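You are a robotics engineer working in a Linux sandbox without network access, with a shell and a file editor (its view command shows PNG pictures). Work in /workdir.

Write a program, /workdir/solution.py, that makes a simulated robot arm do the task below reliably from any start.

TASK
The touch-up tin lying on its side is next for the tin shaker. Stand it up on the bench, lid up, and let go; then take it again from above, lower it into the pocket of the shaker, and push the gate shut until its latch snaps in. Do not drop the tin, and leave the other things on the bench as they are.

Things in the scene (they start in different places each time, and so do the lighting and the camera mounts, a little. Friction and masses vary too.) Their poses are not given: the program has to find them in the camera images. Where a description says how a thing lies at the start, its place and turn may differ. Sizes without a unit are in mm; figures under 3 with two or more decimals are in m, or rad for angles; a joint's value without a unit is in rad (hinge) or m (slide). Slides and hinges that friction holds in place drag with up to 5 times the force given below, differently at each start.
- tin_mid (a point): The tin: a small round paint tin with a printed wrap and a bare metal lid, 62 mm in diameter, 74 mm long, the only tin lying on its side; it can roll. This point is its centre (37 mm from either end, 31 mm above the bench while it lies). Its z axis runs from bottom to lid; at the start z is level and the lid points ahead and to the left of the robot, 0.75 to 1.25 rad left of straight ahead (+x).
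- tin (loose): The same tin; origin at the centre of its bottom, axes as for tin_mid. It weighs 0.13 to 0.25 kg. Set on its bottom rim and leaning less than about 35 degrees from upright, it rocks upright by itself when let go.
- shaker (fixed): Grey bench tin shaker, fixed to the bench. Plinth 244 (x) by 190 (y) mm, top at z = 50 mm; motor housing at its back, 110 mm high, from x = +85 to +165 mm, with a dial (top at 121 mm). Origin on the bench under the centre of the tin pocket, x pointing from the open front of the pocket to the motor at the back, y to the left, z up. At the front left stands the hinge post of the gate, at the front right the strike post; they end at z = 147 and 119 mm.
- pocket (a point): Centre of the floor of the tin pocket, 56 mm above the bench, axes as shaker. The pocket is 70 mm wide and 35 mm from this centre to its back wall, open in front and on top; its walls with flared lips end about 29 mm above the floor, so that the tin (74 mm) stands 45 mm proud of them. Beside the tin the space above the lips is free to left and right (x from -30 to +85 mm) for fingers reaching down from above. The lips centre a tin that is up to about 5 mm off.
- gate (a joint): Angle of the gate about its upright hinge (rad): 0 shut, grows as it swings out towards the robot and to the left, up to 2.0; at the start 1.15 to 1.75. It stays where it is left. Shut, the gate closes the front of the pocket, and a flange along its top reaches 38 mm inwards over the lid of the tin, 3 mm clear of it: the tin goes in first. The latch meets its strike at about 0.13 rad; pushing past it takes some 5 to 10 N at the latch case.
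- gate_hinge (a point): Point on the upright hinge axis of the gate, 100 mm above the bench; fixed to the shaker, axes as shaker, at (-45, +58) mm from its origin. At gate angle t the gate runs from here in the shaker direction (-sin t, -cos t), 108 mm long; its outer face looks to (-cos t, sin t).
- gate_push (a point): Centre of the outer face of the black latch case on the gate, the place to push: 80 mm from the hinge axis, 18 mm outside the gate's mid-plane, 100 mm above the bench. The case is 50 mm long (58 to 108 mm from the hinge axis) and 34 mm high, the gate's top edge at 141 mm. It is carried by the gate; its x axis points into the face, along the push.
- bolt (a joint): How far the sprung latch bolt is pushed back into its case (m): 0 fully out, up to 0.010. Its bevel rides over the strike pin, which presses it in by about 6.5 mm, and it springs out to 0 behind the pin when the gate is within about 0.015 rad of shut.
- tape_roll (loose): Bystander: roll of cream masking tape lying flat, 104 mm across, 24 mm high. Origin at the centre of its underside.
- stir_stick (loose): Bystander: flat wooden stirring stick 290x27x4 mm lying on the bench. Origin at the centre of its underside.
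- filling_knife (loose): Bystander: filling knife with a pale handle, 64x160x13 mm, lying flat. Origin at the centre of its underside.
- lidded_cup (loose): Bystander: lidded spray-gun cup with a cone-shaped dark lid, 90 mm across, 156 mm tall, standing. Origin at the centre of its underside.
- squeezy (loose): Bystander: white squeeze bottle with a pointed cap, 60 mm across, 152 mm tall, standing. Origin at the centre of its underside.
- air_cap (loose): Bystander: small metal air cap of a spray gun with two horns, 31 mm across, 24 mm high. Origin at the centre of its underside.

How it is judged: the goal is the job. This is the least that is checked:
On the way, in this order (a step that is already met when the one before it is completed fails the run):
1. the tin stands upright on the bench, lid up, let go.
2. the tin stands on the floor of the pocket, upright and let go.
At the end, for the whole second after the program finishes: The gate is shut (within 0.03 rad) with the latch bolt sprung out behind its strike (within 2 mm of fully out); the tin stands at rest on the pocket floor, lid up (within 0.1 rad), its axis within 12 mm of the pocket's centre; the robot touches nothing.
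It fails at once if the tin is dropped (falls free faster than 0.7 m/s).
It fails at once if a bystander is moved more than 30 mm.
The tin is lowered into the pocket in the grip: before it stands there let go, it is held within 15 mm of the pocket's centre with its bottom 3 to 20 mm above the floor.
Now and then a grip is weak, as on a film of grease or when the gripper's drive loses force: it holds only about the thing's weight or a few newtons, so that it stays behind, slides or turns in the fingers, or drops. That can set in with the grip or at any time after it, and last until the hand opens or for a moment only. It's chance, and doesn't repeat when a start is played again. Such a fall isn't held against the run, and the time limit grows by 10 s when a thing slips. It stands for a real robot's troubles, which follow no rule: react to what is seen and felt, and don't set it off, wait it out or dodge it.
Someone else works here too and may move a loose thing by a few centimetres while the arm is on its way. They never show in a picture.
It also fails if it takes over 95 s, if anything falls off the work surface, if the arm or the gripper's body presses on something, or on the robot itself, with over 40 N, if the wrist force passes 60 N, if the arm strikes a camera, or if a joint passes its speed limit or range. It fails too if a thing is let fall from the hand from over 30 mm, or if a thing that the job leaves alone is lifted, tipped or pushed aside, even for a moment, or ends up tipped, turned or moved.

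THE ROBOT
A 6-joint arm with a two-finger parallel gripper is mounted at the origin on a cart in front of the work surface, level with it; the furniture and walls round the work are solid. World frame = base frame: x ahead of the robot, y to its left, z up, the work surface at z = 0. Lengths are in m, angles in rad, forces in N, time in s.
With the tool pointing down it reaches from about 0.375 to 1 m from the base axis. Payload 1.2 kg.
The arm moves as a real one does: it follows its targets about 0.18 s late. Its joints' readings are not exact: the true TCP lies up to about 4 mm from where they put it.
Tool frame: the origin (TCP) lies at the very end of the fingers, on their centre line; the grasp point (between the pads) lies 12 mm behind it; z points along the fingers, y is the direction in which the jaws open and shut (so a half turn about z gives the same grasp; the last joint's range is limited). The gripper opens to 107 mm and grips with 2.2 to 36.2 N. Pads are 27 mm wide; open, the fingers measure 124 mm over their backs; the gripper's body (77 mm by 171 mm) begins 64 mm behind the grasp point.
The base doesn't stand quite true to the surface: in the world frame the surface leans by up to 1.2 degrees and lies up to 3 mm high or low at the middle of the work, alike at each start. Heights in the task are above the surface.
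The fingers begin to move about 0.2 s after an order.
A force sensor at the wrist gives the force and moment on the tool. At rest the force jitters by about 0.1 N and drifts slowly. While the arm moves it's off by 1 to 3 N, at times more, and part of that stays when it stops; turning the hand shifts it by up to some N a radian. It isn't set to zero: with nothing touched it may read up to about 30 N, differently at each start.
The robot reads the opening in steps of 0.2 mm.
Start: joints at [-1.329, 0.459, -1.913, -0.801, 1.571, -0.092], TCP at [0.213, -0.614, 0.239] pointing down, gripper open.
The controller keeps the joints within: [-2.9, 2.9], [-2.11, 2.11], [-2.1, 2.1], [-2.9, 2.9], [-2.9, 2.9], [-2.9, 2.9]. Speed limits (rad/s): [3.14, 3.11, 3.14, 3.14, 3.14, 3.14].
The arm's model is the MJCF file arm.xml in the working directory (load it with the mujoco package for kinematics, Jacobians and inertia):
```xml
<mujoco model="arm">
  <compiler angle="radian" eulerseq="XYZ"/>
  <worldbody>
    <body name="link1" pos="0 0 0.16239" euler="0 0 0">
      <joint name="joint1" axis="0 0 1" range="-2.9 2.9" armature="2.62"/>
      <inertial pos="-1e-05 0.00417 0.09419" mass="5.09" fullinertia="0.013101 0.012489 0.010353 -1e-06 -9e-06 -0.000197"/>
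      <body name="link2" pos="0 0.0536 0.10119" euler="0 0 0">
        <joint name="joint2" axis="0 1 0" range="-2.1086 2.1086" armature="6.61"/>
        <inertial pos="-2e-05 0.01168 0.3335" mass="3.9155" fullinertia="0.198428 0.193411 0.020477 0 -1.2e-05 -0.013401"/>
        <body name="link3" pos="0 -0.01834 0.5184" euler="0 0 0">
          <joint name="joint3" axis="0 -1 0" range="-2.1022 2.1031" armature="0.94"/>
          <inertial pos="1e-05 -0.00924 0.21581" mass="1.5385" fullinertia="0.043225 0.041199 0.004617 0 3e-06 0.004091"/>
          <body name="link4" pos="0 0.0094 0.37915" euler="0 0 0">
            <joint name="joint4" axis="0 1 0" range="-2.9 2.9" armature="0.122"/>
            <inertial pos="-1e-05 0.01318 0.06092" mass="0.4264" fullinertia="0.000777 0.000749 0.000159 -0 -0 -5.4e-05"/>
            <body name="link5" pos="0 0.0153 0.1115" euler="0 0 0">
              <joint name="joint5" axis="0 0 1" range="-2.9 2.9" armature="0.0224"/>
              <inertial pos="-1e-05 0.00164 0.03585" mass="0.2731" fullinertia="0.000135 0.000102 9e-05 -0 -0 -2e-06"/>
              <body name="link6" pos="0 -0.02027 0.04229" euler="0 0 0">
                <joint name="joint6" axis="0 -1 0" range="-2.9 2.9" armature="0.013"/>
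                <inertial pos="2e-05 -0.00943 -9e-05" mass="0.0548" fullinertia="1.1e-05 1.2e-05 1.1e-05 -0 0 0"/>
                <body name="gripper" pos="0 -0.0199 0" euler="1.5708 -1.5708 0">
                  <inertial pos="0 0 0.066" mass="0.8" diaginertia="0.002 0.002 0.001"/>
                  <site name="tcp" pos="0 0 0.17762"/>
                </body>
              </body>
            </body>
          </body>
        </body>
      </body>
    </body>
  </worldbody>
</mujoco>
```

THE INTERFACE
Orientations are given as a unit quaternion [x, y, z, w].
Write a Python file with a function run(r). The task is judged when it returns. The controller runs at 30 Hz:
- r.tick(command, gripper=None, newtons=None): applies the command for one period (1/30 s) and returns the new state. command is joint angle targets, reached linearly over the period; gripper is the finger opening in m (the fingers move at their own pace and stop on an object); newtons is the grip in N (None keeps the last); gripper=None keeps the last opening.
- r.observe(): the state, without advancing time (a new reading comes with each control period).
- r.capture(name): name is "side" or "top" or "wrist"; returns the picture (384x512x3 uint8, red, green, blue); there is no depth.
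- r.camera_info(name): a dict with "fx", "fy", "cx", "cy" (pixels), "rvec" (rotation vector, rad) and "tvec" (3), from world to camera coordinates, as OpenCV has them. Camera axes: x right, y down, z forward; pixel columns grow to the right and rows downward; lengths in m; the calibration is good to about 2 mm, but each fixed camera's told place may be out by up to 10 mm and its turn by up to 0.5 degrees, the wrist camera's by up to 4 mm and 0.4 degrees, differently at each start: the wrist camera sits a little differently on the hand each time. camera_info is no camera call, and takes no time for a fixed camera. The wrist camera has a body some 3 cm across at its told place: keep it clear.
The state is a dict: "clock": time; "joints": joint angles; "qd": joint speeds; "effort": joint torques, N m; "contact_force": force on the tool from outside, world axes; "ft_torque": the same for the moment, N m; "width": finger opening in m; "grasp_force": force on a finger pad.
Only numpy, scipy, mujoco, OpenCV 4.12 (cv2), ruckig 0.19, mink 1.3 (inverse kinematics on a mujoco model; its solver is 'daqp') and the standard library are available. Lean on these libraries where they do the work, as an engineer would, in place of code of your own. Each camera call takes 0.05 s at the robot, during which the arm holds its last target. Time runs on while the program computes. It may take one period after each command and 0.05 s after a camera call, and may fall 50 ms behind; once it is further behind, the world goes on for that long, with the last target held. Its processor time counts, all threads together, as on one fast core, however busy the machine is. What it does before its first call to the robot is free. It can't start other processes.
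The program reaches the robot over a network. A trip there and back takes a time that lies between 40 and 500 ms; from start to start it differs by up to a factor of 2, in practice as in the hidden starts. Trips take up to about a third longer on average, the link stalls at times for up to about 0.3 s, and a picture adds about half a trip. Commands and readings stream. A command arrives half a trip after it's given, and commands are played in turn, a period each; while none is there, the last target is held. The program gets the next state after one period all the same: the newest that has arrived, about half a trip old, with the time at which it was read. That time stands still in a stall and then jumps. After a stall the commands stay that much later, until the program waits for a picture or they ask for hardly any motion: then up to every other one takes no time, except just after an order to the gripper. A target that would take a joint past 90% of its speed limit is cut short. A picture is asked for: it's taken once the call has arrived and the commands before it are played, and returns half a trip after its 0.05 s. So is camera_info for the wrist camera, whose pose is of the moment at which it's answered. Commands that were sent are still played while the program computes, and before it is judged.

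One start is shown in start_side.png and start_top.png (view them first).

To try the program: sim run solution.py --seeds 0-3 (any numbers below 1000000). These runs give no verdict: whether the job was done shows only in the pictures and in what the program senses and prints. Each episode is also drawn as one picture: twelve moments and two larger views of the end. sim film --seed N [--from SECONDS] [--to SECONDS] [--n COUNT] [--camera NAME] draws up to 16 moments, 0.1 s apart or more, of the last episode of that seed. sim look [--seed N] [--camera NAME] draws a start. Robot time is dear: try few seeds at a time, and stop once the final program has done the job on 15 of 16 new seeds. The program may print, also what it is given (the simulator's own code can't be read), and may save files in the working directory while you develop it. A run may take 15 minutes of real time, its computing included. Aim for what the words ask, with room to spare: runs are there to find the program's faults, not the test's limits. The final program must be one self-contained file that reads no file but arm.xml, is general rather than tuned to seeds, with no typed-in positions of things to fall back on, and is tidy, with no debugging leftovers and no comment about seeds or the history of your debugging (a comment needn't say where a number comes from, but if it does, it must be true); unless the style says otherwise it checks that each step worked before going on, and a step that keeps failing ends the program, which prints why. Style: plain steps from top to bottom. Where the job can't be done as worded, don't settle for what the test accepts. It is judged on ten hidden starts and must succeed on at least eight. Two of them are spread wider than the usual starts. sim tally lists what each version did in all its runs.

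View /workdir/start_side.png

View /workdir/start_top.png

```bash
cd /workdir; ls -la; sim --help; sim run --help; sim look --help; sim film --help; nproc; python -V
```

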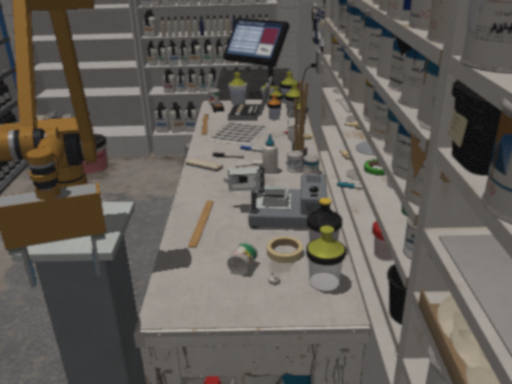

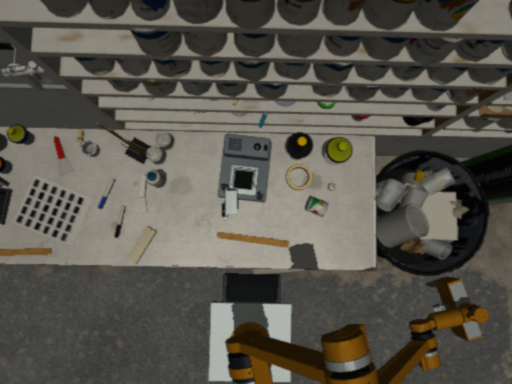

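```text
total 532
drwxr-xr-x  3 agent agent   4096 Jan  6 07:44 .
drwxr-xr-x 23 root  root    4096 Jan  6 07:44 ..
-rw-r--r--  1 agent agent   2074 Jan  1  1970 arm.xml
drwxr-xr-x  2 agent agent   4096 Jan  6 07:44 pics
-rw-r--r--  1 agent agent 262018 Jan  1  1970 start_side.png
-rw-r--r--  1 agent agent 265891 Jan  1  1970 start_top.png
usage: sim [-h] {run,look,film,tally} ...

positional arguments:
  {run,look,film,tally}

options:
  -h, --help            show this help message and exit
usage: sim run [-h] [--seeds SEEDS] [--film] program

positional arguments:
  program

options:
  -h, --help     show this help message and exit
  --seeds SEEDS
  --film
usage: sim look [-h] [--seed SEED] [--camera CAMERA]

options:
  -h, --help       show this help message and exit
  --seed SEED
  --camera CAMERA
usage: sim film [-h] [--seed SEED] [--from START] [--to STOP] [--n N]
                [--camera CAMERA]

options:
  -h, --help       show this help message and exit
  --seed SEED
  --from START
  --to STOP
  --n N
  --camera CAMERA
4
Python 3.13.15
```

```bash
cd /workdir; cat > probe.py <<'E'
import numpy as np, cv2, pickle, time, os
def run(r):
    s=r.observe(); print(s)
    d={}
    for n in ['top','side','wrist']:
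        d[n]=(r.capture(n), r.camera_info(n)); print(n,d[n][1], r.observe()['clock'])
    k=len([f for f in os.listdir('.') if f.startswith('p0_')])
    pickle.dump((s,d),open(f'p0_{k}.pkl','wb'))
E
sim run probe.py --seeds 0; ls . pics; for i in 1 2 3; do sim look --seed $i; done; sim look --seed 1 --camera top; sim tally
```

```text
seed 0: ran (1.86 s)
  peaks (forces smoothed over 0.04 s; joint_speed as a share of its limit): {'wrist_N': 0.02, 'joint_speed': 0.0}
  printed:
    {'clock': 0.0, 'joints': array([-1.32940748,  0.45911325, -1.9129125 , -0.80003572,  1.57080386,
           -0.09242472]), 'qd': array([ 0.0009366 , -0.00069518, -0.00181068, -0.00063454, -0.00152671,
            0.00048049]), 'effort': array([-7.51664578e-02, -2.06023839e+01,  9.02811488e+00, -2.01657239e+00,
           -1.48783622e-02,  2.06564753e-02]), 'contact_force': array([  5.80822719,  11.1861167 , -18.73819315]), 'ft_torque': array([ 0.37481324, -0.01827354,  0.10619217]), 'grasp_force': 0.0, 'width': 0.106757}
    top {'fx': 377.14171024923525, 'fy': 377.14171024923525, 'cx': 258.1994548065315, 'cy': 197.48368326838153, 'rvec': array([ 2.16905278, -2.17041717,  0.08850213]), 'tvec': array([0.00985098, 0.56542746, 1.45924923])} 0.125
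    side {'fx': 505.07985179222027, 'fy': 505.07985179222027, 'cx': 251.15531894342536, 'cy': 200.42826489663435, 'rvec': array([ 2.0197463 ,  0.00627943, -0.03490803]), 'tvec': array([-0.53415545,  0.07947013,  1.62601617])} 0.2667
    wrist {'fx': 405.9654523372333, 'fy': 405.9654523372333, 'cx': 254.14301783637092, 'cy': 202.0934145742508, 'rvec': array([-0.51093654,  3.03044758,  0.39787176]), 'tvec': array([0.00685385, 0.59418665, 0.5684046 ])} 0.525
1 run
.:
arm.xml
p0_0.pkl
pics
probe.py
start_side.png
start_top.png

pics:
picture: /workdir/pics/look_1.png
picture: /workdir/pics/look_2.png
picture: /workdir/pics/look_3.png
picture: /workdir/pics/look_4.png
version 1, probe.py: 1 runs, on seeds 0; peak wrist force 0 N, highest fall 0 mm, largest shift of a thing to be left alone 0 mm
The program as it stands hasn't run.
```

View /workdir/pics/look_1.png

View /workdir/pics/look_4.png

```bash
cd /workdir; python -c "
import pickle,cv2,numpy as np
s,d=pickle.load(open('p0_0.pkl','rb'))
for n in d:
    R=cv2.Rodrigues(d[n][1]['rvec'])[0]; print(n,-R.T@d[n][1]['tvec'],R)
cv2.imwrite('pics/a.png',cv2.resize(d['wrist'][0][:,:,::-1],None,fx=2,fy=2))
import mujoco
m=mujoco.MjModel.from_xml_path('arm.xml');D=mujoco.MjData(m);D.qpos[:]=s['joints'];mujoco.mj_forward(m,D)
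T=D.site_xmat[0].reshape(3,3);p=D.site_xpos[0];print(p,T)
print(T.T@(-R.T@d[n][1]['tvec']-p), T.T@R.T)
import glob
for f in sorted(glob.glob('pics/look*')): print(cv2.imread(f).shape)
"
```

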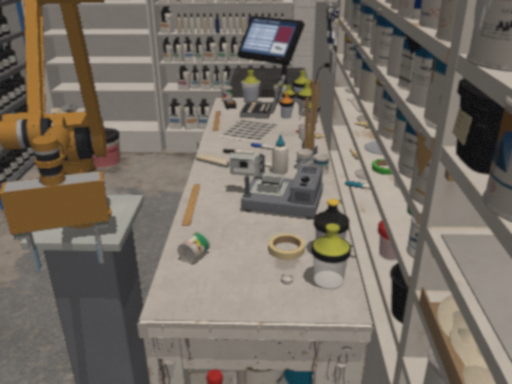

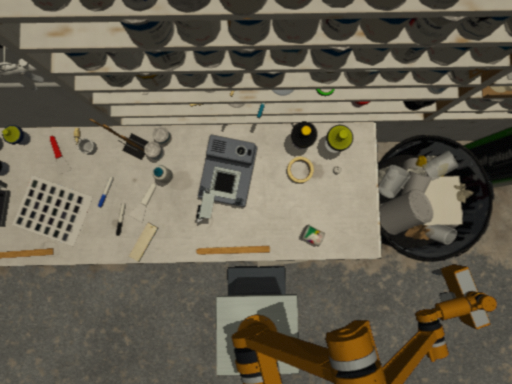

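```text
top [ 0.42961848 -0.00536799  1.50486303] [[-1.67645426e-04 -9.99949331e-01 -1.00651479e-02]
 [-9.95810083e-01  1.08734542e-03 -9.14390260e-02]
 [ 9.14453371e-02  1.00076465e-02 -9.95759809e-01]]
side [ 0.57965077 -1.41910386  0.76532043] [[ 0.99955783  0.02002381 -0.02198184]
 [-0.01110802 -0.43428646 -0.90070632]
 [-0.02758198  0.90055223 -0.433872  ]]
wrist [ 0.2425373  -0.67873503  0.39583197] [[-9.44742292e-01 -3.27813515e-01 -5.48504456e-04]
 [-3.16845278e-01  9.12700613e-01  2.58043915e-01]
 [-8.40896623e-02  2.43958790e-01 -9.66133033e-01]]
[ 0.21290975 -0.61398733  0.23801397] [[ 3.27644819e-01 -9.44800930e-01 -2.74570899e-04]
 [-9.44800223e-01 -3.27644911e-01  1.16209976e-03]
 [-1.18791469e-03 -1.21341319e-04 -9.99999287e-01]]
[ 0.07069348 -0.00679703 -0.15790127] [[ 1.79016637e-04 -9.66438990e-01 -2.56896178e-01]
 [ 9.99999893e-01  2.82690676e-04 -3.66633225e-04]
 [ 4.26950798e-04 -2.56896085e-01  9.66438937e-01]]
(384, 512, 3)
(384, 512, 3)
(384, 512, 3)
(384, 512, 3)
```

```bash
cd /workdir; rm pics/look*; for i in 2 3 4 5 6 7 8 9 10 11 12 13; do sim look --seed $i --camera top; done >/dev/null; python -c "
import cv2,numpy as np,glob,os
fs=sorted(glob.glob('pics/look*'),key=os.path.getmtime);print(fs)
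ims=[cv2.resize(cv2.imread(f)[110:285,130:400],None,fx=2,fy=2,interpolation=cv2.INTER_CUBIC) for f in fs]
cv2.imwrite('pics/b.png',np.vstack([np.hstack(ims[i:i+3]) for i in range(0,12,3)]))"
```

View /workdir/pics/b.png

View /workdir/pics/a.png

```text
['pics/look_5.png', 'pics/look_6.png', 'pics/look_7.png', 'pics/look_8.png', 'pics/look_9.png', 'pics/look_10.png', 'pics/look_11.png', 'pics/look_12.png', 'pics/look_13.png', 'pics/look_14.png', 'pics/look_15.png', 'pics/look_16.png']
```

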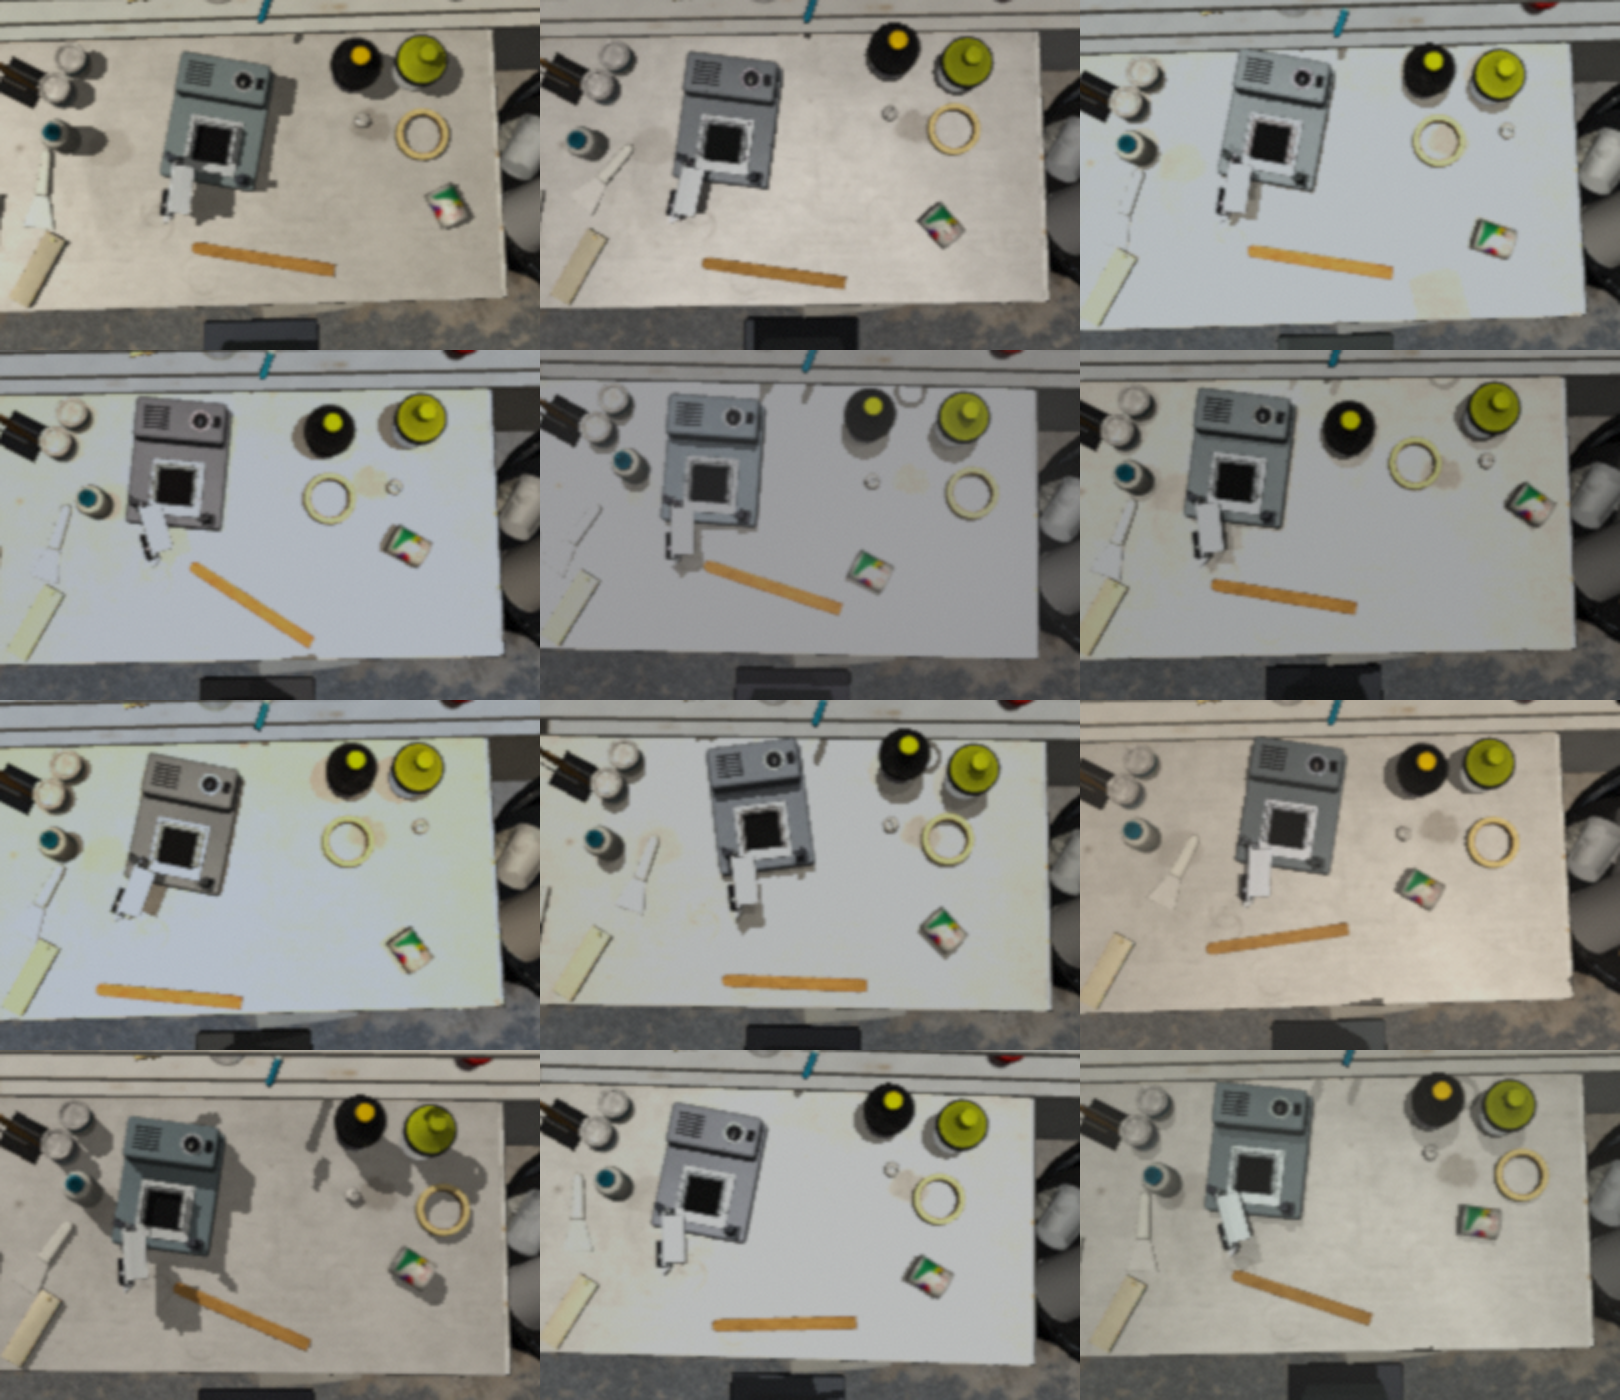

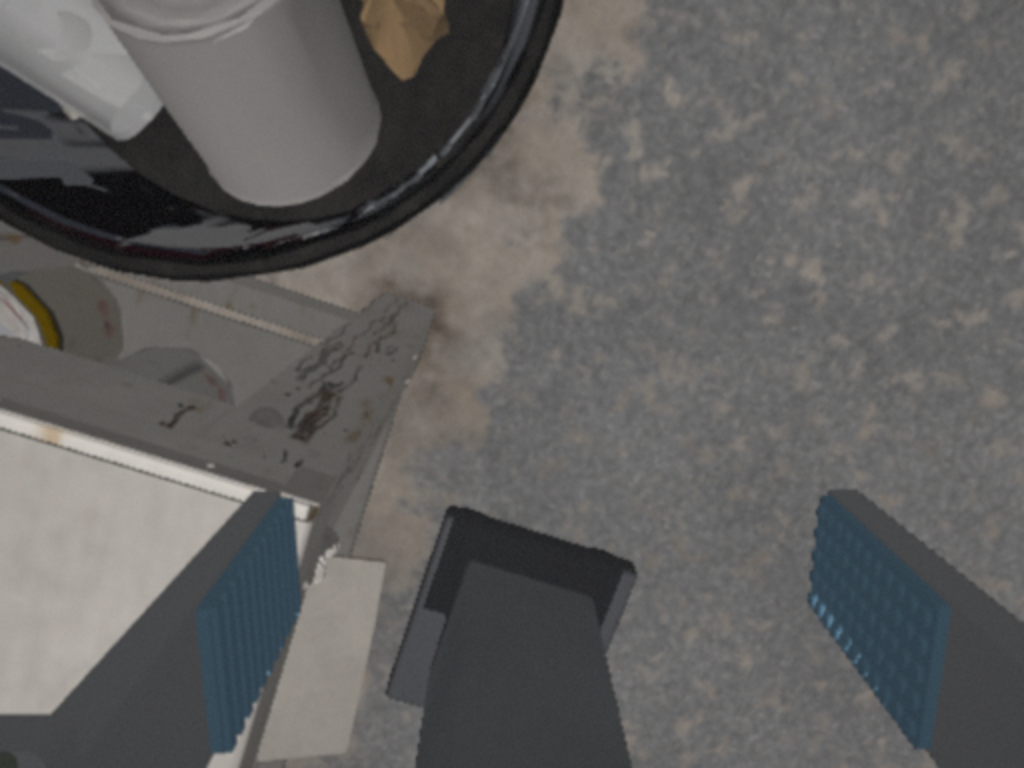

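```bash
cd /workdir; mkdir -p data; cat > base.py <<'E'
import cv2, mink, mujoco, numpy as np, pickle
from scipy.spatial.transform import Rotation
DT=1/30
MODEL=mujoco.MjModel.from_xml_path('arm.xml')
CFG=mink.Configuration(MODEL)
TASK=mink.FrameTask('tcp','site',1.0,0.3)
def fk(q):
    CFG.update(np.array(q)); T=CFG.get_transform_frame_to_world('tcp','site').as_matrix(); return T[:3,3].copy(),T[:3,:3].copy()
def ik(p,R,q):
    CFG.update(np.array(q)); TASK.set_target(mink.SE3.from_rotation_and_translation(mink.SO3.from_matrix(R),np.array(p,float)))
    for _ in range(30):
        if np.linalg.norm(TASK.compute_error(CFG))<1e-5: break
        CFG.integrate_inplace(mink.solve_ik(CFG,[TASK],1.0,'daqp',damping=1e-7,limits=[]),1.0)
    return CFG.q.copy()
def down(yaw,tilt=0):
    return Rotation.from_euler('ZYX',[yaw,tilt,np.pi]).as_matrix()
def ray(c,uv,z):
    R=cv2.Rodrigues(np.array(c['rvec']))[0];o=-R.T@c['tvec'];d=R.T@[(uv[0]-c['cx'])/c['fx'],(uv[1]-c['cy'])/c['fy'],1]
    return o+d*(z-o[2])/d[2]
class A:
    def __init__(s,r): s.r=r; s.q=r.observe()['joints'].copy(); s.log=[]; s.shots=[]
    def tick(s,q,**k):
        s.q=q; st=s.r.tick(q,**k); s.log.append((q,st)); return st
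    def wait(s,t,**k):
        for _ in range(int(t/DT)): st=s.tick(s.q,**k)
        return st
    def move(s,p,R,T):
        p0,R0=fk(s.q); w=Rotation.from_matrix(R@R0.T).as_rotvec(); n=int(T/DT)
        for i in range(1,n+1):
            u=i/n;u=u**3*(10-15*u+6*u*u)
            s.tick(ik(p0+u*(np.array(p)-p0),Rotation.from_rotvec(u*w).as_matrix()@R0,s.q))
    def shot(s,name='wrist'):
        im=s.r.capture(name);c=s.r.camera_info(name);st=s.tick(s.q); s.shots.append((name,im,c,st,s.q)); return im,c
E
python -c "
from base import *
import time
s,d=pickle.load(open('p0_0.pkl','rb'));c=d['top'][1]
for uv,z in [((316,206),.05),((243,180),.056),((299,145),.1),((339,150),.1),((155,177),.1),((375,270),0),((375,135),0),((298,177),.02)]: print(ray(c,uv,z))
q=s['joints']
for yaw in [-1.2,-.6,0,1,1.5,2.5,-2,-3]:
    t=time.time();q1=ik([.5,-.25,.2],down(yaw),q);print(yaw,q1.round(2),time.time()-t)
for yaw in [-1.2,0,1,1.5,2.5,-2,-3]:
    q1=ik([.6,.05,.2],down(yaw),q);print(yaw,q1.round(2))
"
```

```text
[ 0.52997012 -0.21386471  0.05      ]
[0.63079297 0.06810013 0.056     ]
[ 0.75795792 -0.14572495  0.1       ]
[ 0.73837099 -0.29642724  0.1       ]
[0.63660943 0.39783224 0.1       ]
[ 0.28145097 -0.44872757  0.        ]
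[ 0.82181142 -0.46407469  0.        ]
[ 0.64745958 -0.14845376  0.02      ]
-1.2 [-0.57  0.4  -2.19 -1.02  1.57  0.63] 0.0012371540069580078
-0.6 [-0.57  0.4  -2.19 -1.02  1.57  0.03] 0.0003657341003417969
0 [-0.57  0.4  -2.19 -1.02  1.57 -0.57] 0.0002765655517578125
1 [-0.57  0.4  -2.19 -1.02  1.57 -1.57] 0.0003292560577392578
1.5 [-0.57  0.4  -2.19 -1.02  1.57 -2.07] 0.00035309791564941406
2.5 [ 12.    -4.28  -4.1  -10.82  -4.71  15.78] 0.0010640621185302734
-2 [-0.57  0.4  -2.19 -1.02  1.57  1.43] 0.0004093647003173828
-3 [137.66 -35.82   7.56  41.81  -7.85 124.95] 0.0010972023010253906
-1.2 [-0.02  0.46  4.21  5.32  1.57  1.18]
0 [-0.02  0.46 -2.08 -0.96  1.57 -0.02]
1 [-0.02  0.46 -2.08 -0.96  1.57 -1.02]
1.5 [ -0.02  -4.26 -10.49  -4.65   1.57  -1.52]
2.5 [-2.96 -0.91 -5.18 -2.7   1.57  0.82]
-2 [ 106.8   -17.03   26.23   -8.58 -114.67  -82.84]
-3 [-2.96 -0.91 -5.18 -2.7   1.57  0.04]
```

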